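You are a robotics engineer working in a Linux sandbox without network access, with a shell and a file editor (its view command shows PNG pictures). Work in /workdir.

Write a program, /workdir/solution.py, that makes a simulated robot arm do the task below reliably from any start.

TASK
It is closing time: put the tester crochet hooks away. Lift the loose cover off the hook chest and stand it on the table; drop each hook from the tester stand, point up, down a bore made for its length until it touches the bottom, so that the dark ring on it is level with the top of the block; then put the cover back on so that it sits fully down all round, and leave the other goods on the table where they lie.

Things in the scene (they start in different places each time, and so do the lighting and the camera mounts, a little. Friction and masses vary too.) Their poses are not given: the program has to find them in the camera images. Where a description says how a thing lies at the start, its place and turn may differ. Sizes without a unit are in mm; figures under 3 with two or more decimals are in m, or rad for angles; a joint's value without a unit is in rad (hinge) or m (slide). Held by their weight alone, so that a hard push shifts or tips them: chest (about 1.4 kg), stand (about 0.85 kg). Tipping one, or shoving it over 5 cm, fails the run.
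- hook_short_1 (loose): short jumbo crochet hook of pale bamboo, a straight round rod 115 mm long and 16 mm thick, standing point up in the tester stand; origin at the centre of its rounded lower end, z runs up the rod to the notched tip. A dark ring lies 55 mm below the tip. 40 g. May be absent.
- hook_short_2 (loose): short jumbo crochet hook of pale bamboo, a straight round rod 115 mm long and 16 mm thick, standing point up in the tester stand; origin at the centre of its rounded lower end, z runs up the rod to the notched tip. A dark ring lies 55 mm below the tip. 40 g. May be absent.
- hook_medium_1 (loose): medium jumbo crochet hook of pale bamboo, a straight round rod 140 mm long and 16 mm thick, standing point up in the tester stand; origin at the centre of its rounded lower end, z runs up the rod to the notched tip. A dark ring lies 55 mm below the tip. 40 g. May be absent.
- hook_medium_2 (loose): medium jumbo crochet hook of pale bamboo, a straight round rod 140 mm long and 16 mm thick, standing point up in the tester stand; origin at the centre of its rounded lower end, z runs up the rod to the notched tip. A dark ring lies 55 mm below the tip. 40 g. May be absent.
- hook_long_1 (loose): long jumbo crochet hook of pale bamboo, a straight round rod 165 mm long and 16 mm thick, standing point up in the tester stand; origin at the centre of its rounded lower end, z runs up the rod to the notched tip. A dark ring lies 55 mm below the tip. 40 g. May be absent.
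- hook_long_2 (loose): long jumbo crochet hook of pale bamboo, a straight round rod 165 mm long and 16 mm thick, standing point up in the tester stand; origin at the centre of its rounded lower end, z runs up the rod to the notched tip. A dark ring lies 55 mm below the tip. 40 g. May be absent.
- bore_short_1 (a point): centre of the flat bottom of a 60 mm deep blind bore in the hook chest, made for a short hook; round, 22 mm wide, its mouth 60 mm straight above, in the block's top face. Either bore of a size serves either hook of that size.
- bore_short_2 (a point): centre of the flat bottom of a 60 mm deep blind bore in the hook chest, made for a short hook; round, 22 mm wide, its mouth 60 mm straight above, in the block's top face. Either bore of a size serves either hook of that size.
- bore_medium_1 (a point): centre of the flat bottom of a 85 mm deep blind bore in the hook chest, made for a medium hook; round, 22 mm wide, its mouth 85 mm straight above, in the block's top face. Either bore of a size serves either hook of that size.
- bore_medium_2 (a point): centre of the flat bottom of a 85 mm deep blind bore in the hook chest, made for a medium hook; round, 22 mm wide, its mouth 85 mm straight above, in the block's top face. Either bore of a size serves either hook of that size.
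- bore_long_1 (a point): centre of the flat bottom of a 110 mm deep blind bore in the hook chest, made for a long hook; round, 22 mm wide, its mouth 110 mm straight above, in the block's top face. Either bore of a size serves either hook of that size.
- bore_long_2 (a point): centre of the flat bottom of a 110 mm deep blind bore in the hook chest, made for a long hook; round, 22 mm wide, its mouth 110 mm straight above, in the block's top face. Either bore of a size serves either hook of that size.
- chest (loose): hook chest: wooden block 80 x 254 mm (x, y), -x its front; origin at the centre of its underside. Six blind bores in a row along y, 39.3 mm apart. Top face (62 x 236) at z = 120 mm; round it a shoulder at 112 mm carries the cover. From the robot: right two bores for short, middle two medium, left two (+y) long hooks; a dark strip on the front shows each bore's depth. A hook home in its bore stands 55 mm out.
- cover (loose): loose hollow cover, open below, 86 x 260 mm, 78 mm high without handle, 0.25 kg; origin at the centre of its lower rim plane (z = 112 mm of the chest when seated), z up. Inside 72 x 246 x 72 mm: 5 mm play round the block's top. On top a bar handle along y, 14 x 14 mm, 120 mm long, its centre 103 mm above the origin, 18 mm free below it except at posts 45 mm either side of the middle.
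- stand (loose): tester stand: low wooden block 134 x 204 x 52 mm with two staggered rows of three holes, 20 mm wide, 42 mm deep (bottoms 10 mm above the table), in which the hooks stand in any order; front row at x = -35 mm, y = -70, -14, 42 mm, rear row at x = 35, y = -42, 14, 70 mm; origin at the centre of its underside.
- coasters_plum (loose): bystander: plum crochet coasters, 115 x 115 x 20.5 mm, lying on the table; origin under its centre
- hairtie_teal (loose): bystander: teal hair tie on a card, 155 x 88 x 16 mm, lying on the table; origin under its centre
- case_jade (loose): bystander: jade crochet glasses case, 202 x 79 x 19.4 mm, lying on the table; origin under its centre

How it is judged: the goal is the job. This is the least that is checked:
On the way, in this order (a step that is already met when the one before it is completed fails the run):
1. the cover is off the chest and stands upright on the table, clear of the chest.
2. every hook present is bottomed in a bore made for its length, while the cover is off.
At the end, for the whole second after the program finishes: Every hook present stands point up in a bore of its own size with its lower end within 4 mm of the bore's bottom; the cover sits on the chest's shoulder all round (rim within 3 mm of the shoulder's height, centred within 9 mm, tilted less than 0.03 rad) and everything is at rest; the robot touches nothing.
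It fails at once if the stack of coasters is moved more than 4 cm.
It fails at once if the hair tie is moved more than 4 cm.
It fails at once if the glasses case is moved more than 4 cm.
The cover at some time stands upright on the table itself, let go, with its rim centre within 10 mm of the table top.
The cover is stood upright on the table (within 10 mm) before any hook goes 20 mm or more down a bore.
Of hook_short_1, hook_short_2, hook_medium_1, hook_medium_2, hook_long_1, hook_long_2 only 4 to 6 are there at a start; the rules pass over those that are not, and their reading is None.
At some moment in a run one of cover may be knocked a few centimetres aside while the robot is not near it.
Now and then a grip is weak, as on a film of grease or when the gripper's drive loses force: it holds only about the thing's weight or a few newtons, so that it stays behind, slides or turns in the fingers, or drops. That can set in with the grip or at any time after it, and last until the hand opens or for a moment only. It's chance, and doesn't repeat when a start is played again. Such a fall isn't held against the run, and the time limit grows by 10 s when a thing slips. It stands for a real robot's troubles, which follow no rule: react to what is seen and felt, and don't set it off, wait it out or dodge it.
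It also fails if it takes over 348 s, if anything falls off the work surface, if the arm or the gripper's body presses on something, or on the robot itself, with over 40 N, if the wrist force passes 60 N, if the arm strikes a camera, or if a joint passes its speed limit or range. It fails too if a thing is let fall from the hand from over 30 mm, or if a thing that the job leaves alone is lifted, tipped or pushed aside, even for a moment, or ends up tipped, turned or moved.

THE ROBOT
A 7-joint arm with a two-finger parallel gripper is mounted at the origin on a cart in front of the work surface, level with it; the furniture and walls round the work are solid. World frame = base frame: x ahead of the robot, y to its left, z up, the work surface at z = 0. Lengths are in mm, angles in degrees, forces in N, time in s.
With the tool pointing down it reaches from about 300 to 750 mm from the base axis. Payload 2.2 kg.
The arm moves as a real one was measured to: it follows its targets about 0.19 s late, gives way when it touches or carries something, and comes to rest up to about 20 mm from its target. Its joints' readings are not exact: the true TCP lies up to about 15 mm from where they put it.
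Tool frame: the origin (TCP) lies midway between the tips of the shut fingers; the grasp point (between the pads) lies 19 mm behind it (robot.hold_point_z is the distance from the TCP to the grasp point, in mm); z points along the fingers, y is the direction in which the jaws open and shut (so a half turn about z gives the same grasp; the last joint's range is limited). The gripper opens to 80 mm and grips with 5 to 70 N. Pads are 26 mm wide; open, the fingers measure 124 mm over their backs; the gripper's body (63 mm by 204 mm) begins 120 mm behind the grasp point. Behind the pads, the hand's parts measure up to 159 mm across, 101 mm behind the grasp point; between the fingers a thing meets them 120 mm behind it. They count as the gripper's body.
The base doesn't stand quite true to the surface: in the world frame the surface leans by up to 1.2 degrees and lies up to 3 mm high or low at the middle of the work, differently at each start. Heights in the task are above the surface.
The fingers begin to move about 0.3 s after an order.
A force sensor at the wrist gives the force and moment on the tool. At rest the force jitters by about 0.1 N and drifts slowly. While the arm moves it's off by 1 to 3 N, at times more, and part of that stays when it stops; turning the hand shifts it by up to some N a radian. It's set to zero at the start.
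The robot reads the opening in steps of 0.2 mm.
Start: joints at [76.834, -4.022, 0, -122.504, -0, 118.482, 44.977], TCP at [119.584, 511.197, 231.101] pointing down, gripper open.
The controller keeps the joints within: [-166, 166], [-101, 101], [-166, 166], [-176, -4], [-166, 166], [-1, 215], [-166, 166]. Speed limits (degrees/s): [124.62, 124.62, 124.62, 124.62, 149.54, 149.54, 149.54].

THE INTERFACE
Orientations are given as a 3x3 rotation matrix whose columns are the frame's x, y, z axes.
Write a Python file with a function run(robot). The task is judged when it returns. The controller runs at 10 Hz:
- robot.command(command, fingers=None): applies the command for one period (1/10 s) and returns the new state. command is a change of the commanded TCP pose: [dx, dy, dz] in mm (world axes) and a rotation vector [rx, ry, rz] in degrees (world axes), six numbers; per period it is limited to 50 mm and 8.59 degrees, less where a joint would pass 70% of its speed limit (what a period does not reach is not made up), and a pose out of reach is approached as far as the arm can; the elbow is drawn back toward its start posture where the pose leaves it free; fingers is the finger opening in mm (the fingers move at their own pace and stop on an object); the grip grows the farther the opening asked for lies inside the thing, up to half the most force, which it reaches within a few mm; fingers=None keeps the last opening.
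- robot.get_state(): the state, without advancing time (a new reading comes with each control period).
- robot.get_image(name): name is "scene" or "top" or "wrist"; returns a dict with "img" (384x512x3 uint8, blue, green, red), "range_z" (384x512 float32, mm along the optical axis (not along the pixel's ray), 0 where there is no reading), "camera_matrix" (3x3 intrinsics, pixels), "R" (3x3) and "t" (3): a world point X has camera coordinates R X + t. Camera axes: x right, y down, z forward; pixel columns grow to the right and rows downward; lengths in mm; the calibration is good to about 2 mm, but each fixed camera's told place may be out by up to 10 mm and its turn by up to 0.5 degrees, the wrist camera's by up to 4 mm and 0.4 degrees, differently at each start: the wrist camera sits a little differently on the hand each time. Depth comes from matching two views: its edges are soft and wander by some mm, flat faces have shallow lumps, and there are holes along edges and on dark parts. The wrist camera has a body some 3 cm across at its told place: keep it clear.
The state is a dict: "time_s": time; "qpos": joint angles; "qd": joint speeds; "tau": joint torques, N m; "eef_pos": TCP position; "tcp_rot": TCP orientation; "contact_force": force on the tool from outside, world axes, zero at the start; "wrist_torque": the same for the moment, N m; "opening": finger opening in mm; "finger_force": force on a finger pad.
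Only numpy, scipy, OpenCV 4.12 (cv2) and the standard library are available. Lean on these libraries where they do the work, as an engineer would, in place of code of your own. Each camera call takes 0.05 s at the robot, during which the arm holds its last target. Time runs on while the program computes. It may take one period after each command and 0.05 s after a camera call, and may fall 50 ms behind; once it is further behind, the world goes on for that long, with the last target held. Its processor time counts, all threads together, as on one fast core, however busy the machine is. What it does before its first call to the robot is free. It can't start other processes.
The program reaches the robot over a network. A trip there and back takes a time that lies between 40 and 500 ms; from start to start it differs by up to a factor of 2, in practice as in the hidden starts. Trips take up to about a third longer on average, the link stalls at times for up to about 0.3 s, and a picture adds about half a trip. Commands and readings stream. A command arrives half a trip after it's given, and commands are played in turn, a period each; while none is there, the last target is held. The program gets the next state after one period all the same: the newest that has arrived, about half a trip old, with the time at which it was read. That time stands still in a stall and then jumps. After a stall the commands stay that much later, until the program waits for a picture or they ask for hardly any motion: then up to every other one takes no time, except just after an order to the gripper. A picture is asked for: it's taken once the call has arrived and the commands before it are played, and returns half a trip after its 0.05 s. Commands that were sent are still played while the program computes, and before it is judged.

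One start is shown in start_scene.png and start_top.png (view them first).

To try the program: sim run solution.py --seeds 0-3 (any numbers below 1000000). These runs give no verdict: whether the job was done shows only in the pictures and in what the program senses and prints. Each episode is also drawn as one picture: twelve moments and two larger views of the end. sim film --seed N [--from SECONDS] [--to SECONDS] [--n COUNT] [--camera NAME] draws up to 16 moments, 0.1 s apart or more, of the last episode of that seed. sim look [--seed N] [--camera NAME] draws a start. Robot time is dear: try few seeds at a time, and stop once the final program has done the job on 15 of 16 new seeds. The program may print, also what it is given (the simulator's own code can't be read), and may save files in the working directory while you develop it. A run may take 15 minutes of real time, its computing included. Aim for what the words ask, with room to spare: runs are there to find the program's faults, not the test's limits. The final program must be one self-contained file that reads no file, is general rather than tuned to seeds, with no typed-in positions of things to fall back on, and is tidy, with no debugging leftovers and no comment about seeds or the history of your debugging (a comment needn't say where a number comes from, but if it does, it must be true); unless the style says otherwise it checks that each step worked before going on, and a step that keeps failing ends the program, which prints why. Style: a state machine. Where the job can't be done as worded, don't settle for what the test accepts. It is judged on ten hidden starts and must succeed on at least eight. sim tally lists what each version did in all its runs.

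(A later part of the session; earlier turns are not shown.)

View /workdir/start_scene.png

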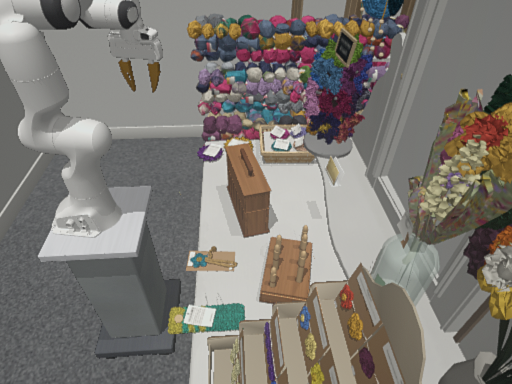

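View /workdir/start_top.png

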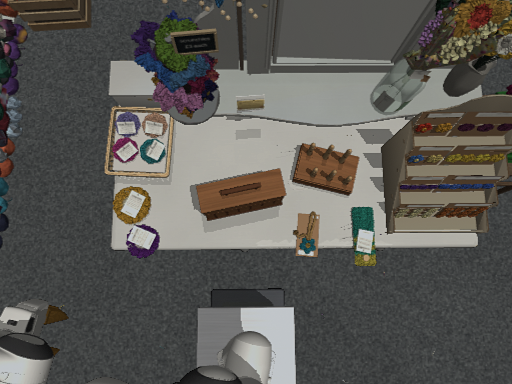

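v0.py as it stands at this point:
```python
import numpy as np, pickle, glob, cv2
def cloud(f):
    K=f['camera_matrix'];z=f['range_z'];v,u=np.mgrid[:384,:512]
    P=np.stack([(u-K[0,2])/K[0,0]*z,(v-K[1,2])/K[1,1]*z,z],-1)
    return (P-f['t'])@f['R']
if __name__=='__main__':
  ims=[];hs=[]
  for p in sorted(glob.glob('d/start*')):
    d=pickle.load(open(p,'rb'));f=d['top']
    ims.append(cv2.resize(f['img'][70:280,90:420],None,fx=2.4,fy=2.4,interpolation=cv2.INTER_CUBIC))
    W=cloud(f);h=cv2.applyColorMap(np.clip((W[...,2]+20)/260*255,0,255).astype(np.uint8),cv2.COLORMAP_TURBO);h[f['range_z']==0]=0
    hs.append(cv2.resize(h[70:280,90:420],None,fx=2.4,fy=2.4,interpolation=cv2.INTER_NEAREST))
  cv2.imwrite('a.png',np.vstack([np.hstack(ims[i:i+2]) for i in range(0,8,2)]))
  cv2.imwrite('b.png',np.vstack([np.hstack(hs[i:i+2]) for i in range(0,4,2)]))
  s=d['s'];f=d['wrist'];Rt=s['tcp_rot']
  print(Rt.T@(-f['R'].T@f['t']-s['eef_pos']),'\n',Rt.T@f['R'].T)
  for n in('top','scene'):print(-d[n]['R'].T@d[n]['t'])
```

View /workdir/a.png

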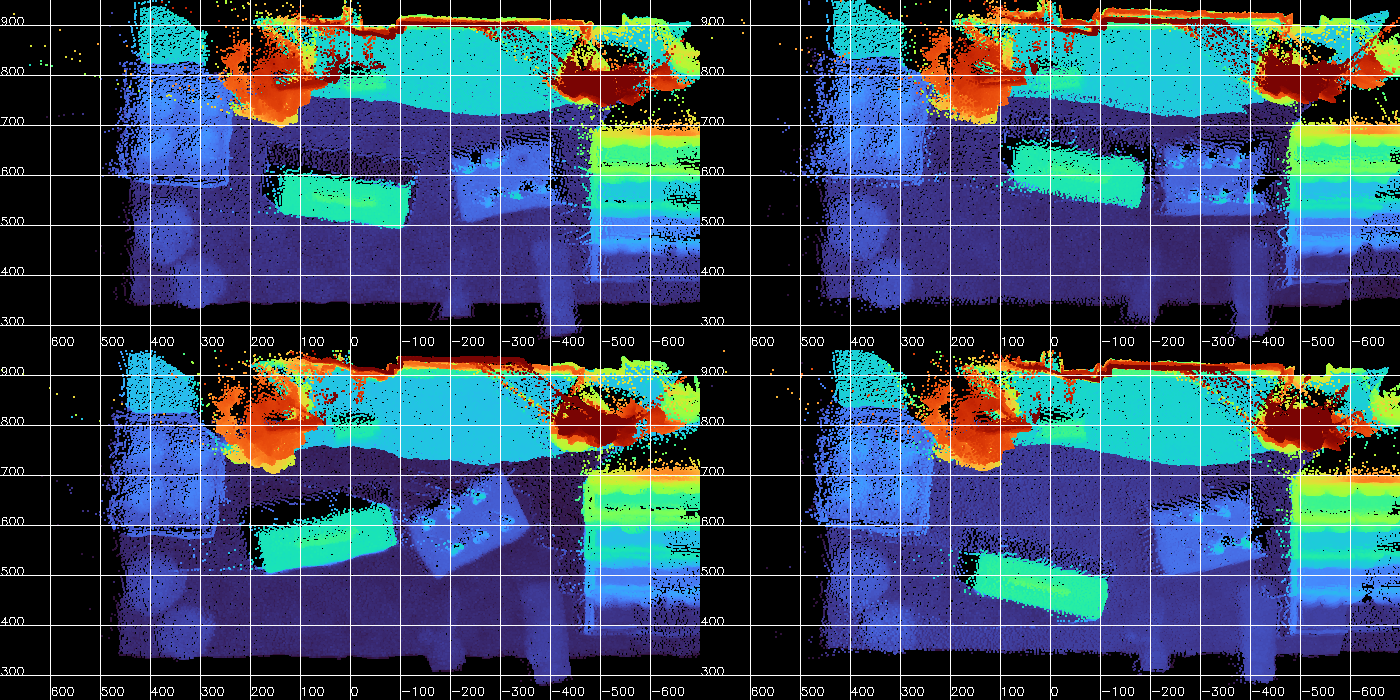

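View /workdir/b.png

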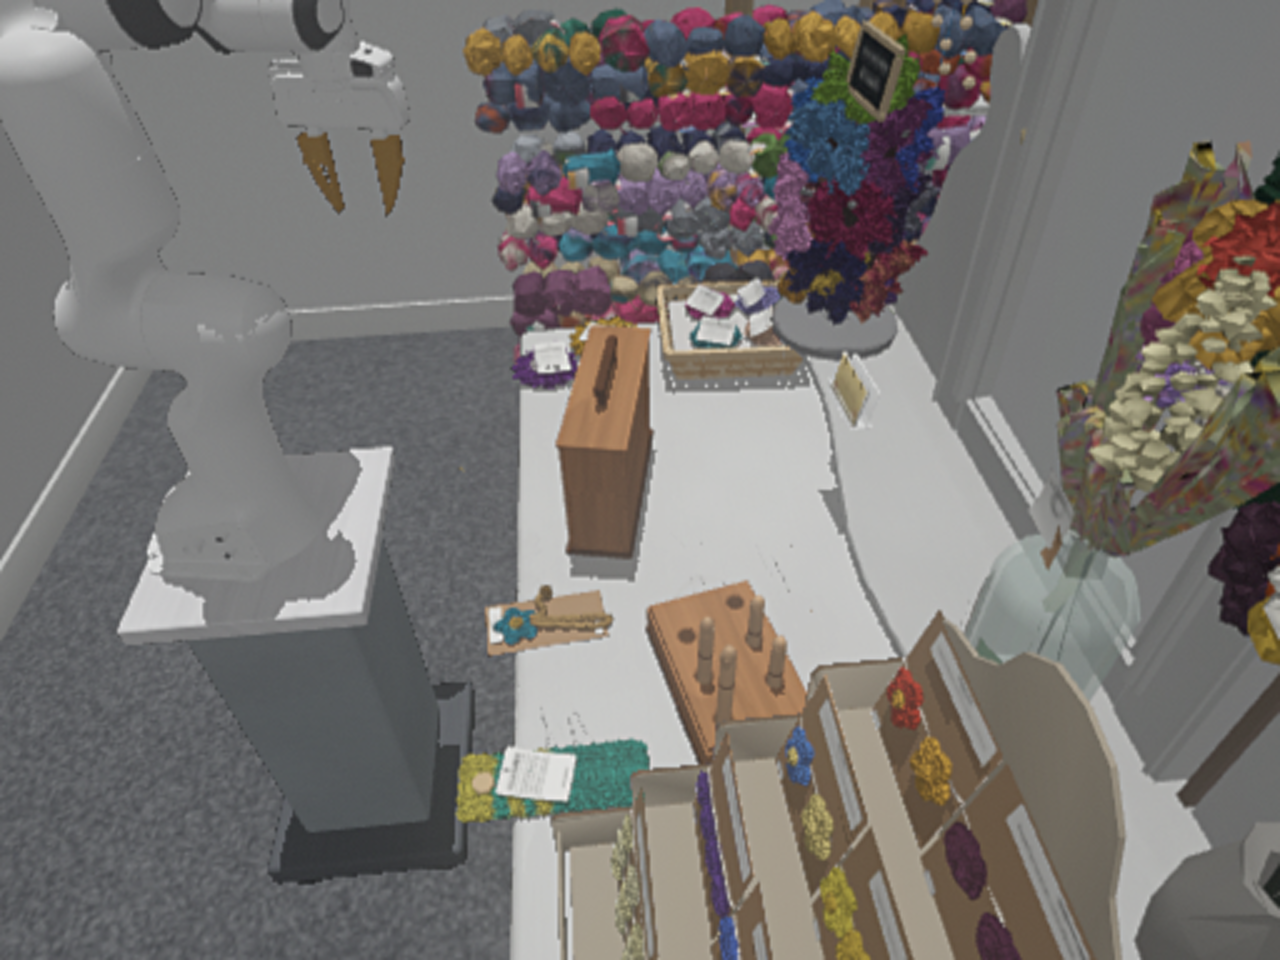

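```bash
cd /workdir; cat > cap1.py <<'E'
import numpy as np, pickle, time
from scipy.spatial.transform import Rotation as Ro
def down(yaw):
    a=np.radians(yaw+90);return np.array([[np.cos(a),np.sin(a),0],[np.sin(a),-np.cos(a),0],[0,0,-1.]])
def run(robot):
    s=robot.get_state();log=[];pics=[]
    C={'p':np.array([119.584,511.197,231.101]),'R':down(76.834-44.977+45-90)}
    def step(dp,dr,f=None):
        s=robot.command(np.r_[dp,dr],f);C['p']=C['p']+dp;C['R']=Ro.from_rotvec(dr,degrees=True).as_matrix()@C['R'];log.append((C['p'],C['R'],s));return s
    def mv(p,yaw,v=250,w=15,f=None):
        d=np.array(p)-C['p'];r=Ro.from_matrix(down(yaw)@C['R'].T).as_rotvec(degrees=True)
        n=int(max(np.linalg.norm(d)/v*15,np.linalg.norm(r)/60*15,3));k=np.diff((1-np.cos(np.linspace(0,np.pi,n+1)))/2)
        for a in k:step(d*a,r*a,f)
        for i in range(w):step(np.zeros(3),np.zeros(3),f)
    def pic(n='wrist'):
        f=robot.get_image(n);f['s']=step(np.zeros(3),np.zeros(3));pics.append(f)
    pic('top');pic('scene')
    mv([300,400,330],0,w=0);mv([540,0,330],0);pic()
    mv([540,-40,260],0);pic()
    for d in [(5,0,0),(10,0,0),(8,0,0),(0,0,0),(0,5,0),(0,10,0),(0,8,0),(0,0,0),(0,0,5),(0,0,10),(0,0,8),(0,0,0)]:
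        mv(np.array([540,-40,260])+d,0,w=10);pic()
    mv([580,-280,260],0,f=40);pic();mv([580,-280,210],0);pic();mv([560,-280,210],-45,f=16);pic();mv([540,-280,210],-90,f=0);pic();pic('scene');pic('top')
    mv([540,-280,260],0,f=80,w=0);mv([540,-40,260],0);pic()
    pickle.dump((log,pics),open('d/probe_%d.pkl'%(time.time()*1000%1e9),'wb'))
E
sim run cap1.py --seeds 0-1; cat > v2.py <<'E'
from v0 import *
from scipy.spatial.transform import Rotation as Ro
np.set_printoptions(precision=2,suppress=True,linewidth=200)
for k,p in enumerate(sorted(glob.glob('d/probe*'))):
    log,pics=pickle.load(open(p,'rb'))
    for i,(c,R,s) in enumerate(log):
        if (k==0 and i<110) or (i%6==0 and k==0) or i%30==0:print(i,round(s['time_s'],2),c,s['eef_pos']-c,Ro.from_matrix(s['tcp_rot']@R.T).as_rotvec(degrees=True),s['contact_force'],s['opening'])
    if k==0:
        w=[pics[i] for i in(2,3,16,17,18,19)]
        cv2.imwrite('a.png',np.vstack([np.hstack([cv2.resize(f['img'],None,fx=1.7,fy=1.7,interpolation=cv2.INTER_CUBIC) for f in w[i:i+2]]) for i in(0,2,4)]))
        def hm(f):
            h=cv2.applyColorMap(np.clip((cloud(f)[...,2]+20)/260*255,0,255).astype(np.uint8),cv2.COLORMAP_TURBO);h[f['range_z']==0]=0;return h
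        cv2.imwrite('b.png',np.vstack([np.hstack([hm(f) for f in w[i:i+3]]) for i in(0,3)]))
E
python3 v2.py
```

View /workdir/a.png

View /workdir/b.png

```text
seed 0: ran (47.98 s)
  peaks (forces smoothed over 0.04 s; joint_speed as a share of its limit): {'wrist_N': 1.99, 'joint_speed': 0.42}
seed 1: ran (46.87 s, 0.11 s of it while the program computed)
  peaks (forces smoothed over 0.04 s; joint_speed as a share of its limit): {'wrist_N': 2.09, 'joint_speed': 0.42}
seed 0 drawn, picture: /workdir/pics/film_10_0.png
seed 1 drawn, picture: /workdir/pics/film_10_1.png
2 run
0 0.24 [119.58 511.2  231.1 ] [-0.24 -1.05 -2.37] [-0.28  0.06 -0.02] [0.02 0.05 0.11] 80.433
1 0.53 [119.58 511.2  231.1 ] [-0.23 -1.03 -2.35] [-0.27  0.06 -0.02] [-0.15  0.14 -0.03] 80.433
2 0.63 [121.85 509.8  232.34] [-2.52  0.36 -3.6 ] [-0.28  0.06 -0.19] [-0.07  0.13 -0.01] 80.433
3 0.73 [128.52 505.69 236.  ] [-9.18  4.47 -7.26] [-0.28  0.06 -0.67] [-0.03  0.05  0.08] 80.433
4 0.82 [139.26 499.07 241.89] [-19.88  11.09 -13.15] [-0.28  0.06 -1.46] [-0.27 -0.01  0.01] 80.433
5 0.92 [153.55 490.26 249.72] [-32.95  19.6  -20.98] [-0.28  0.06 -2.57] [-0.87  0.35  0.09] 80.433
6 1.02 [170.65 479.72 259.1 ] [-43.99  28.79 -29.57] [-0.19  0.08 -3.5 ] [-1.3   0.44 -0.31] 80.433
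7 1.13 [189.72 467.97 269.55] [-50.81  35.65 -36.33] [-0.15  0.14 -4.17] [-1.32  1.02 -0.86] 80.433
8 1.22 [209.79 455.6  280.55] [-58.11  41.28 -41.87] [-0.15  0.24 -4.88] [-0.25  0.57 -0.51] 80.433
9 1.33 [229.87 443.23 291.55] [-57.57  41.42 -42.33] [-0.07  0.35 -5.14] [0.75 0.42 0.46] 80.433
10 1.43 [248.93 431.48 302.01] [-58.96  41.89 -42.9 ] [-0.    0.36 -5.37] [ 1.91  1.22 -0.91] 80.433
11 1.53 [266.04 420.93 311.38] [-54.25  38.4  -39.53] [ 0.12  0.35 -5.14] [-0.28  1.03  0.25] 80.433
12 1.63 [280.32 412.13 319.21] [-48.63  34.33 -35.66] [ 0.25  0.35 -4.8 ] [ 0.21  0.9  -0.56] 80.433
13 1.73 [291.07 405.51 325.1 ] [-42.3   29.93 -31.47] [ 0.43  0.37 -4.47] [ 0.44  0.71 -0.32] 80.433
14 1.83 [297.74 401.39 328.76] [-34.14  24.29 -26.61] [ 0.48  0.35 -3.77] [0.49 0.6  1.44] 80.433
15 1.93 [300. 400. 330.] [-24.05  17.93 -20.95] [ 0.51  0.34 -2.96] [1.41 0.14 0.59] 80.433
16 2.02 [300.81 398.65 330.  ] [-13.52  12.44 -14.72] [ 0.57  0.34 -2.13] [ 0.83  0.19 -0.17] 80.433
17 2.12 [303.23 394.61 330.  ] [ -8.23  11.75 -10.27] [ 0.64  0.33 -1.57] [0.89 0.58 0.34] 80.433
18 2.23 [307.24 387.94 330.  ] [-8.39 16.   -7.95] [ 0.66  0.3  -1.25] [1.71 0.67 0.18] 80.433
19 2.33 [312.76 378.73 330.  ] [-12.31  23.81  -7.57] [ 0.64  0.32 -1.07] [ 0.32  0.71 -0.03] 80.433
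20 2.43 [319.74 367.1  330.  ] [-17.36  33.25  -7.74] [ 0.55  0.37 -0.97] [-0.29  0.58 -0.07] 80.433
21 2.52 [328.07 353.21 330.  ] [-21.85  43.23  -7.68] [ 0.42  0.37 -0.92] [-0.14  1.5   0.3 ] 80.433
22 2.62 [337.65 337.25 330.  ] [-25.58  53.02  -7.03] [ 0.28  0.34 -0.91] [0.83 1.3  0.91] 80.433
23 2.73 [348.34 319.43 330.  ] [-27.69  60.28  -6.19] [ 0.16  0.26 -0.91] [0.41 0.16 0.33] 80.433
24 2.83 [360. 300. 330.] [-30.17  66.64  -5.72] [ 0.09  0.22 -0.94] [0.24 0.81 0.49] 80.433
25 2.93 [372.47 279.22 330.  ] [-31.45  70.14  -5.36] [ 0.05  0.2  -0.97] [-0.3   0.92  0.85] 80.433
26 3.02 [385.58 257.36 330.  ] [-34.27  75.4   -5.1 ] [ 0.04  0.18 -1.  ] [0.68 0.11 0.1 ] 80.433
27 3.12 [399.16 234.73 330.  ] [-36.89  79.94  -4.88] [ 0.05  0.17 -1.04] [1.19 0.31 0.26] 80.433
28 3.23 [413.02 211.63 330.  ] [-36.05  78.34  -4.64] [ 0.09  0.14 -1.06] [ 1.06  1.11 -1.25] 80.433
29 3.33 [426.98 188.37 330.  ] [-37.95  81.14  -4.54] [ 0.12  0.11 -1.07] [ 0.04  1.22 -0.63] 80.433
30 3.42 [440.84 165.27 330.  ] [-38.41  81.14  -4.51] [ 0.17  0.09 -1.09] [1.8  1.21 0.23] 80.433
31 3.52 [454.42 142.64 330.  ] [-39.61  82.09  -4.54] [ 0.21  0.07 -1.09] [-1.33  0.57  0.46] 80.433
32 3.62 [467.53 120.78 330.  ] [-39.44  77.7   -5.53] [ 0.24  0.18 -1.08] [ 1.11  0.29 -1.66] 80.433
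33 3.73 [480. 100. 330.] [-40.45  72.09  -6.63] [ 0.34  0.32 -1.05] [ 1.11  0.96 -0.84] 80.433
34 3.83 [491.66  80.57 330.  ] [-42.15  68.04  -6.43] [ 0.57  0.35 -1.01] [ 0.26  0.5  -0.69] 80.433
35 3.92 [502.35  62.75 330.  ] [-43.07  65.23  -5.46] [ 0.75  0.25 -0.97] [-0.75  0.31 -1.58] 80.433
36 4.03 [511.93  46.79 330.  ] [-40.44  57.64  -4.53] [ 0.71  0.09 -0.91] [ 0.3   1.45 -0.67] 80.433
37 4.13 [520.26  32.9  330.  ] [-37.52  50.83  -4.23] [ 0.43 -0.05 -0.84] [0.79 0.62 0.16] 80.433
38 4.22 [527.24  21.27 330.  ] [-34.61  44.59  -4.31] [ 0.01 -0.14 -0.77] [ 1.01 -0.28 -0.71] 80.433
39 4.33 [532.76  12.06 330.  ] [-29.41  34.91  -4.62] [-0.46 -0.2  -0.69] [ 0.35 -0.18  0.74] 80.433
40 4.41 [536.77   5.39 330.  ] [-26.75  30.71  -4.82] [-0.61 -0.21 -0.66] [0.29 0.42 1.13] 80.433
41 4.53 [539.19   1.35 330.  ] [-19.42  19.75  -5.18] [-0.71 -0.21 -0.65] [1.1  0.5  0.18] 80.433
42 4.63 [540.   0. 330.] [-13.7   11.42  -5.45] [-0.73 -0.23 -0.66] [ 1.89  0.36 -0.  ] 80.433
43 4.72 [540.   0. 330.] [-8.89  4.28 -5.76] [-0.74 -0.24 -0.69] [0.98 0.11 0.34] 80.433
44 4.82 [540.   0. 330.] [-5.36 -0.85 -6.04] [-0.75 -0.25 -0.72] [ 0.87  0.25 -0.11] 80.433
45 4.92 [540.   0. 330.] [-3.05 -3.49 -6.19] [-0.79 -0.26 -0.73] [ 0.66  0.1  -0.18] 80.433
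46 5.03 [540.   0. 330.] [-1.91 -3.57 -6.17] [-0.84 -0.28 -0.7 ] [0.54 0.2  0.15] 80.433
47 5.12 [540.   0. 330.] [-1.67 -2.87 -6.06] [-0.87 -0.3  -0.67] [0.72 0.43 0.37] 80.433
48 5.22 [540.   0. 330.] [-1.62 -2.29 -5.86] [-0.89 -0.32 -0.64] [0.58 0.77 0.31] 80.433
49 5.33 [540.   0. 330.] [-1.64 -2.19 -5.69] [-0.9  -0.33 -0.63] [0.43 0.6  0.48] 80.433
50 5.42 [540.   0. 330.] [-1.65 -2.34 -5.57] [-0.9  -0.34 -0.64] [0.55 0.58 0.09] 80.433
51 5.53 [540.   0. 330.] [-1.65 -2.53 -5.52] [-0.9  -0.35 -0.65] [0.65 0.57 0.52] 80.433
52 5.63 [540.   0. 330.] [-1.68 -2.6  -5.56] [-0.91 -0.34 -0.65] [0.69 0.71 0.29] 80.433
53 5.72 [540.   0. 330.] [-1.68 -2.62 -5.57] [-0.92 -0.34 -0.65] [0.38 0.58 0.33] 80.433
54 5.82 [540.   0. 330.] [-1.68 -2.63 -5.6 ] [-0.92 -0.33 -0.65] [0.47 0.58 0.18] 80.433
55 5.93 [540.   0. 330.] [-1.71 -2.61 -5.64] [-0.93 -0.32 -0.65] [0.49 0.48 0.19] 80.433
56 6.03 [540.   0. 330.] [-1.71 -2.63 -5.65] [-0.94 -0.32 -0.65] [0.29 0.41 0.39] 80.433
57 6.13 [540.   0. 330.] [-1.72 -2.66 -5.64] [-0.94 -0.32 -0.66] [0.54 0.68 0.32] 80.433
58 6.47 [540.   0. 330.] [-1.75 -2.77 -5.68] [-0.96 -0.31 -0.66] [0.32 0.72 0.18] 80.433
59 6.56 [540.    -5.86 319.75] [-1.74  2.98  4.55] [-0.96 -0.31 -0.67] [0.57 0.39 0.25] 80.433
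60 6.66 [540. -20. 295.] [-1.74 17.21 29.29] [-0.97 -0.31 -0.66] [0.29 0.55 0.14] 80.433
61 6.78 [540.   -34.14 270.25] [-1.8  30.01 52.87] [-1.01 -0.18 -0.63] [0.33 1.44 1.11] 80.433
62 6.88 [540. -40. 260.] [-2.32 29.89 55.44] [-1.07  0.21 -0.55] [1.03 1.44 2.06] 80.433
63 6.97 [540. -40. 260.] [-1.25 18.3  37.01] [-1.12  0.35 -0.5 ] [-0.27  1.52  1.27] 80.433
64 7.07 [540. -40. 260.] [-1.75  6.09 15.87] [-1.16  0.74 -0.57] [ 1.1  -0.77 -0.86] 80.433
65 7.16 [540. -40. 260.] [-3.3  -2.81 -0.15] [-1.19  1.28 -0.69] [-0.06  0.91 -2.04] 80.433
66 7.28 [540. -40. 260.] [-4.21 -6.62 -7.49] [-1.18  1.6  -0.76] [ 0.68 -0.54 -1.32] 80.433
67 7.38 [540. -40. 260.] [-3.77 -5.52 -7.24] [-1.15  1.52 -0.67] [0.25 0.23 0.29] 80.433
68 7.47 [540. -40. 260.] [-3.37 -3.75 -7.03] [-1.13  1.46 -0.51] [0.41 0.61 0.42] 80.433
69 7.57 [540. -40. 260.] [-3.26 -2.86 -7.01] [-1.13  1.45 -0.42] [ 0.13  0.59 -0.08] 80.433
70 7.67 [540. -40. 260.] [-3.23 -2.73 -6.97] [-1.13  1.44 -0.42] [0.46 0.45 0.01] 80.433
71 7.77 [540. -40. 260.] [-3.24 -2.96 -6.95] [-1.13  1.44 -0.45] [0.5  0.44 0.21] 80.433
72 7.86 [540. -40. 260.] [-3.27 -3.17 -6.93] [-1.12  1.44 -0.49] [ 0.61  0.39 -0.01] 80.433
73 7.97 [540. -40. 260.] [-3.27 -3.25 -6.9 ] [-1.12  1.43 -0.51] [0.69 0.4  0.05] 80.433
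74 8.06 [540. -40. 260.] [-3.27 -3.22 -6.91] [-1.12  1.43 -0.52] [0.36 0.61 0.32] 80.433
75 8.18 [540. -40. 260.] [-3.25 -3.15 -6.86] [-1.11  1.43 -0.52] [0.56 0.6  0.31] 80.433
76 8.28 [540. -40. 260.] [-3.26 -3.1  -6.87] [-1.11  1.43 -0.53] [0.38 0.47 0.06] 80.433
77 8.38 [540. -40. 260.] [-3.24 -3.1  -6.84] [-1.11  1.42 -0.54] [0.44 0.49 0.22] 80.433
78 8.69 [540. -40. 260.] [-3.25 -3.11 -6.81] [-1.1   1.42 -0.57] [0.49 0.38 0.12] 80.433
79 8.78 [541.25 -40.   260.  ] [-4.5  -3.12 -6.8 ] [-1.1   1.42 -0.57] [0.4  0.47 0.13] 80.433
80 8.89 [543.75 -40.   260.  ] [-6.98 -3.07 -6.79] [-1.1   1.42 -0.57] [0.59 0.21 0.2 ] 80.433
81 8.97 [545. -40. 260.] [-8.18 -2.96 -6.78] [-1.09  1.41 -0.57] [0.47 0.38 0.25] 80.433
82 9.09 [545. -40. 260.] [-7.79 -2.73 -6.65] [-1.06  1.34 -0.58] [ 0.48  0.34 -0.07] 80.433
83 9.18 [545. -40. 260.] [-7.43 -2.57 -6.32] [-1.04  1.28 -0.58] [0.74 0.31 0.22] 80.433
84 9.29 [545. -40. 260.] [-7.01 -2.49 -5.84] [-1.03  1.22 -0.59] [0.43 0.93 0.14] 80.433
85 9.38 [545. -40. 260.] [-6.85 -2.47 -5.64] [-1.03  1.2  -0.6 ] [0.25 0.46 0.11] 80.433
86 9.49 [545. -40. 260.] [-6.82 -2.47 -5.61] [-1.03  1.2  -0.6 ] [0.45 0.68 0.05] 80.433
87 9.59 [545. -40. 260.] [-6.83 -2.5  -5.6 ] [-1.03  1.2  -0.61] [0.5  0.54 0.08] 80.433
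88 9.69 [545. -40. 260.] [-6.82 -2.48 -5.6 ] [-1.03  1.19 -0.61] [0.61 0.63 0.06] 80.433
89 9.79 [545. -40. 260.] [-6.83 -2.49 -5.59] [-1.03  1.19 -0.61] [0.56 0.52 0.13] 80.433
90 9.88 [545. -40. 260.] [-6.82 -2.47 -5.58] [-1.03  1.19 -0.61] [0.5  0.68 0.2 ] 80.433
91 9.99 [545. -40. 260.] [-6.83 -2.49 -5.58] [-1.03  1.19 -0.61] [0.25 0.49 0.07] 80.433
92 10.28 [545. -40. 260.] [-6.81 -2.51 -5.54] [-1.03  1.19 -0.61] [ 0.62  0.49 -0.01] 80.433
93 10.37 [546.25 -40.   260.  ] [-8.08 -2.53 -5.56] [-1.03  1.19 -0.61] [0.39 0.51 0.03] 80.433
94 10.48 [548.75 -40.   260.  ] [-10.58  -2.48  -5.56] [-1.03  1.19 -0.61] [0.48 0.54 0.26] 80.433
95 10.58 [550. -40. 260.] [-11.69  -2.42  -5.41] [-1.03  1.17 -0.61] [ 0.59  0.54 -0.06] 80.433
96 10.67 [550. -40. 260.] [-11.23  -2.33  -4.9 ] [-1.02  1.11 -0.61] [0.33 0.57 0.03] 80.433
97 10.78 [550. -40. 260.] [-9.98 -2.22 -4.01] [-1.02  0.99 -0.61] [ 0.68  0.98 -0.07] 80.433
98 10.88 [550. -40. 260.] [-8.99 -2.19 -3.7 ] [-1.02  0.93 -0.61] [0.97 0.4  0.11] 80.433
99 10.97 [550. -40. 260.] [-8.54 -2.23 -3.78] [-1.02  0.93 -0.61] [0.79 0.59 0.13] 80.433
100 11.08 [550. -40. 260.] [-8.34 -2.28 -4.07] [-1.03  0.95 -0.61] [0.54 0.67 0.27] 80.433
101 11.18 [550. -40. 260.] [-8.27 -2.31 -4.15] [-1.03  0.96 -0.61] [ 0.83  0.54 -0.13] 80.433
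102 11.27 [550. -40. 260.] [-8.26 -2.32 -4.17] [-1.03  0.96 -0.61] [ 0.74  0.55 -0.24] 80.433
103 11.38 [550. -40. 260.] [-8.23 -2.33 -4.14] [-1.03  0.96 -0.61] [ 0.94  0.5  -0.06] 80.433
104 11.48 [550. -40. 260.] [-8.23 -2.33 -4.12] [-1.03  0.96 -0.61] [0.85 0.44 0.01] 80.433
105 11.58 [550. -40. 260.] [-8.22 -2.32 -4.13] [-1.03  0.96 -0.61] [ 1.03  0.45 -0.04] 80.433
106 11.89 [550. -40. 260.] [-8.22 -2.35 -4.11] [-1.03  0.96 -0.61] [ 0.98  0.45 -0.08] 80.433
107 12.0 [549.5 -40.  260. ] [-7.73 -2.36 -4.12] [-1.03  0.96 -0.61] [ 0.96  0.19 -0.23] 80.433
108 12.1 [548.5 -40.  260. ] [-6.72 -2.34 -4.1 ] [-1.03  0.96 -0.61] [ 0.82  0.54 -0.21] 80.433
109 12.18 [548. -40. 260.] [-6.21 -2.34 -4.11] [-1.03  0.96 -0.61] [ 0.63  0.37 -0.11] 80.433
114 12.7 [548. -40. 260.] [-6.23 -2.53 -4.1 ] [-1.04  0.96 -0.62] [0.74 0.47 0.22] 80.433
120 13.51 [548. -40. 260.] [-6.23 -2.53 -4.1 ] [-1.04  0.96 -0.62] [0.65 0.56 0.29] 80.433
126 14.11 [540. -40. 260.] [ 1.47 -3.09 -4.4 ] [-1.05  0.99 -0.62] [0.7  0.42 0.18] 80.433
132 14.71 [540. -40. 260.] [ 1.21 -3.11 -4.7 ] [-1.05  1.03 -0.62] [ 0.69  0.59 -0.07] 80.433
138 15.5 [540. -35. 260.] [ 1.28 -6.89 -4.73] [-1.02  1.03 -0.52] [ 0.8   0.21 -0.09] 80.433
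144 16.12 [540. -35. 260.] [ 1.44 -3.26 -4.85] [-0.99  1.04 -0.18] [ 0.24  0.59 -0.17] 80.433
150 16.96 [540.   -31.25 260.  ] [ 1.43 -7.05 -4.85] [-0.99  1.04 -0.18] [ 0.41  0.3  -0.16] 80.433
156 17.52 [540. -30. 260.] [ 1.6  -3.62 -5.02] [-0.92  1.05  0.24] [ 0.82  0.4  -0.18] 80.433
162 18.34 [540. -30. 260.] [ 1.59 -3.64 -5.03] [-0.92  1.06  0.24] [ 0.84  0.63 -0.11] 80.433
168 18.97 [540. -32. 260.] [ 1.53 -2.82 -5.03] [-0.92  1.06  0.11] [ 0.7   0.18 -0.07] 80.433
174 19.57 [540. -32. 260.] [ 1.51 -2.98 -5.01] [-0.92  1.05  0.09] [0.71 0.09 0.04] 80.433
180 20.37 [540. -40. 260.] [ 1.37  3.04 -5.03] [-0.92  1.06 -0.11] [ 0.66  0.37 -0.08] 80.433
186 20.97 [540. -40. 260.] [ 1.   -2.11 -5.03] [-0.91  1.06 -0.59] [0.86 0.26 0.24] 80.433
192 21.78 [540.   -40.   263.75] [ 1.01 -2.12 -8.77] [-0.91  1.06 -0.59] [0.67 0.18 0.08] 80.433
198 22.38 [540. -40. 265.] [ 1.4  -2.12 -7.15] [-0.93  0.76 -0.59] [0.54 0.14 0.23] 80.433
204 23.18 [540. -40. 265.] [ 1.4  -2.13 -7.14] [-0.93  0.76 -0.6 ] [0.49 0.33 0.14] 80.433
210 23.79 [540. -40. 270.] [ 1.82 -2.16 -9.08] [-0.94  0.44 -0.6 ] [0.67 0.29 0.22] 80.433
216 24.37 [540. -40. 270.] [ 1.92 -2.22 -8.29] [-0.94  0.35 -0.61] [ 0.94  0.5  -0.07] 80.433
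222 25.16 [540. -40. 268.] [ 1.91 -2.28 -6.31] [-0.94  0.35 -0.61] [ 0.79  0.45 -0.15] 80.433
228 25.77 [540. -40. 268.] [ 1.91 -2.35 -6.31] [-0.94  0.35 -0.62] [0.79 0.44 0.07] 80.433
234 26.58 [540. -40. 262.] [ 1.92 -2.4  -0.31] [-0.94  0.35 -0.62] [ 0.85  0.49 -0.02] 80.433
240 27.18 [540. -40. 260.] [-1.66 -2.15 -2.58] [-0.91  0.88 -0.62] [ 0.64  0.35 -0.13] 80.433
246 27.98 [540. -40. 260.] [-1.65 -2.18 -2.57] [-0.91  0.87 -0.62] [ 0.71  0.34 -0.07] 80.433
252 28.58 [ 555.55 -133.3   260.  ] [-18.45  66.06  -3.14] [-0.86  0.94 -0.48] [0.66 0.83 0.34] 64.881
258 29.18 [ 578.02 -268.12  260.  ] [-16.21  53.5   -4.09] [-1.16 -0.32 -0.72] [-0.28  0.1   0.22] 40.095
264 29.77 [ 580. -280.  260.] [-3.01 -2.12 -6.25] [-1.2   0.02 -0.72] [-0.03  0.25 -0.05] 40.095
270 30.39 [ 580. -280.  260.] [-1.52 -0.53 -5.58] [-0.95 -0.07 -0.56] [ 0.27  0.65 -0.  ] 40.095
276 31.21 [ 580. -280.  260.] [-0.75  0.66 -5.72] [-0.58 -0.25 -0.49] [ 0.6   0.7  -0.06] 40.095
282 31.81 [ 580. -280.  210.] [-3.35  1.93  1.22] [ 0.07  1.11 -0.47] [-0.19  0.14 -1.5 ] 40.095
288 32.41 [ 580. -280.  210.] [-2.72  2.24 -7.2 ] [ 0.32  1.24 -0.45] [0.53 0.69 0.  ] 40.095
294 32.99 [ 580. -280.  210.] [-2.43  2.78 -7.3 ] [ 0.48  1.16 -0.43] [0.26 0.63 0.3 ] 40.095
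300 33.81 [ 571.42 -280.    210.  ] [ 5.79  1.98 -7.28] [ 0.72  1.03 15.34] [ 0.54  0.64 -0.42] 34.506
306 34.42 [ 560. -280.  210.] [ 4.92 -1.61 -6.14] [0.52 1.18 8.86] [-1.15 -0.45 -0.96] 16.038
312 35.0 [ 560. -280.  210.] [ 0.72 -0.6  -5.96] [0.41 1.2  0.71] [-0.99 -0.92  0.15] 16.038
318 35.62 [ 560. -280.  210.] [ 0.72 -0.59 -6.  ] [0.41 1.2  0.58] [-1.13 -0.42  0.11] 16.038
324 36.42 [ 558.41 -280.    210.  ] [ 2.52 -0.13 -6.07] [0.5  1.17 4.08] [-1.07 -0.59  0.19] 16.038
330 37.02 [ 543.45 -280.    210.  ] [10.86  1.65 -6.34] [ 0.72  1.09 17.99] [-2.46 -0.46  0.68] 0.486
336 37.62 [ 540. -280.  210.] [ 1.45  0.53 -5.82] [0.57 1.21 1.53] [-2.93  0.4   0.38] 0.486
342 38.23 [ 540. -280.  210.] [ 1.03  0.69 -6.  ] [0.57 1.21 0.59] [-2.83  0.29 -0.  ] 0.486
348 38.83 [ 540. -280.  210.] [ 0.81  0.25 -6.03] [0.6  1.19 0.51] [-2.74  0.39  0.18] 0.486
354 40.23 [ 540.   -280.    212.26] [ 1.06  0.72 -8.38] [ 0.68  1.16 -3.58] [-3.09  0.35  0.  ] 0.486
360 40.82 [ 540.   -280.    227.96] [  3.23   2.49 -18.72] [  0.64   0.69 -21.3 ] [-2.55 -0.16  0.37] 36.936
366 41.42 [ 540.   -280.    248.52] [  5.02   2.06 -22.51] [  0.49  -0.44 -24.48] [-1.68 -0.7   0.93] 79.947
372 42.02 [ 540.   -280.    259.75] [  5.16   2.44 -15.04] [  0.54  -0.55 -11.77] [-0.49  0.25  0.13] 79.947
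378 42.6 [ 540.   -212.07  260.  ] [  6.09 -62.8   -9.21] [ 0.57 -0.57 -1.21] [ 0.23 -0.09  0.12] 79.947
384 43.22 [540.   -66.18 260.  ] [  8.86 -87.47  -5.68] [1.05 0.7  0.56] [-0.35  0.79  0.32] 79.947
390 43.83 [540. -40. 260.] [ 0.5  -1.   -4.44] [0.32 1.4  0.72] [1.27 1.2  0.19] 79.947
396 44.42 [540. -40. 260.] [ 0.03  0.09 -4.89] [0.32 1.4  0.53] [0.5  0.48 0.14] 79.947
402 45.02 [540. -40. 260.] [ 0.06  0.36 -4.84] [0.35 1.39 0.56] [0.73 0.26 0.07] 79.947
0 0.26 [119.58 511.2  231.1 ] [-0.24 -1.03 -2.34] [-0.27  0.06 -0.02] [-0.04  0.12  0.04] 80.433
30 3.5 [440.84 165.27 330.  ] [-38.38  81.16  -4.51] [ 0.17  0.09 -1.09] [-0.32  0.87 -0.86] 80.433
60 6.75 [540. -20. 295.] [-1.78 17.19 29.27] [-0.97 -0.3  -0.66] [-0.93  0.44  0.29] 80.433
90 10.0 [545. -40. 260.] [-6.84 -2.5  -5.55] [-1.03  1.19 -0.62] [-0.79 -0.03 -0.01] 80.433
120 13.75 [548. -40. 260.] [-6.23 -2.53 -4.08] [-1.04  0.95 -0.62] [-1.28  0.21 -0.12] 80.433
150 17.23 [540.   -31.25 260.  ] [ 1.42 -7.08 -4.85] [-0.99  1.04 -0.19] [-1.14  0.14  0.18] 80.433
180 20.79 [540. -40. 260.] [ 1.42  3.84 -5.01] [-0.92  1.06 -0.03] [-1.17  0.27 -0.02] 80.433
210 24.32 [540. -40. 270.] [ 1.79 -2.16 -9.19] [-0.94  0.45 -0.6 ] [-0.84 -0.    0.66] 80.433
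240 27.83 [540. -40. 260.] [-1.65 -2.16 -2.59] [-0.91  0.88 -0.62] [-1.35  0.24 -0.11] 80.433
270 31.22 [ 580. -280.  260.] [-1.81 -0.58 -5.34] [-1.01 -0.05 -0.67] [-0.85  0.2   0.48] 40.095
300 34.83 [ 571.42 -280.    210.  ] [ 6.29  3.05 -7.37] [ 0.78  0.99 18.72] [-0.94  0.5   0.49] 40.095
330 38.22 [ 543.45 -280.    210.  ] [11.62  1.72 -6.37] [ 0.76  1.06 19.76] [ 2.82 -2.15  0.63] 0.486
360 41.98 [ 540.   -280.    227.96] [  3.51   2.33 -17.12] [  0.64   0.51 -17.94] [ 3.23 -3.19 -0.41] 45.198
390 44.97 [540. -40. 260.] [ 0.53 -0.81 -4.42] [0.32 1.4  0.73] [-0.7   0.85 -0.52] 79.947
```

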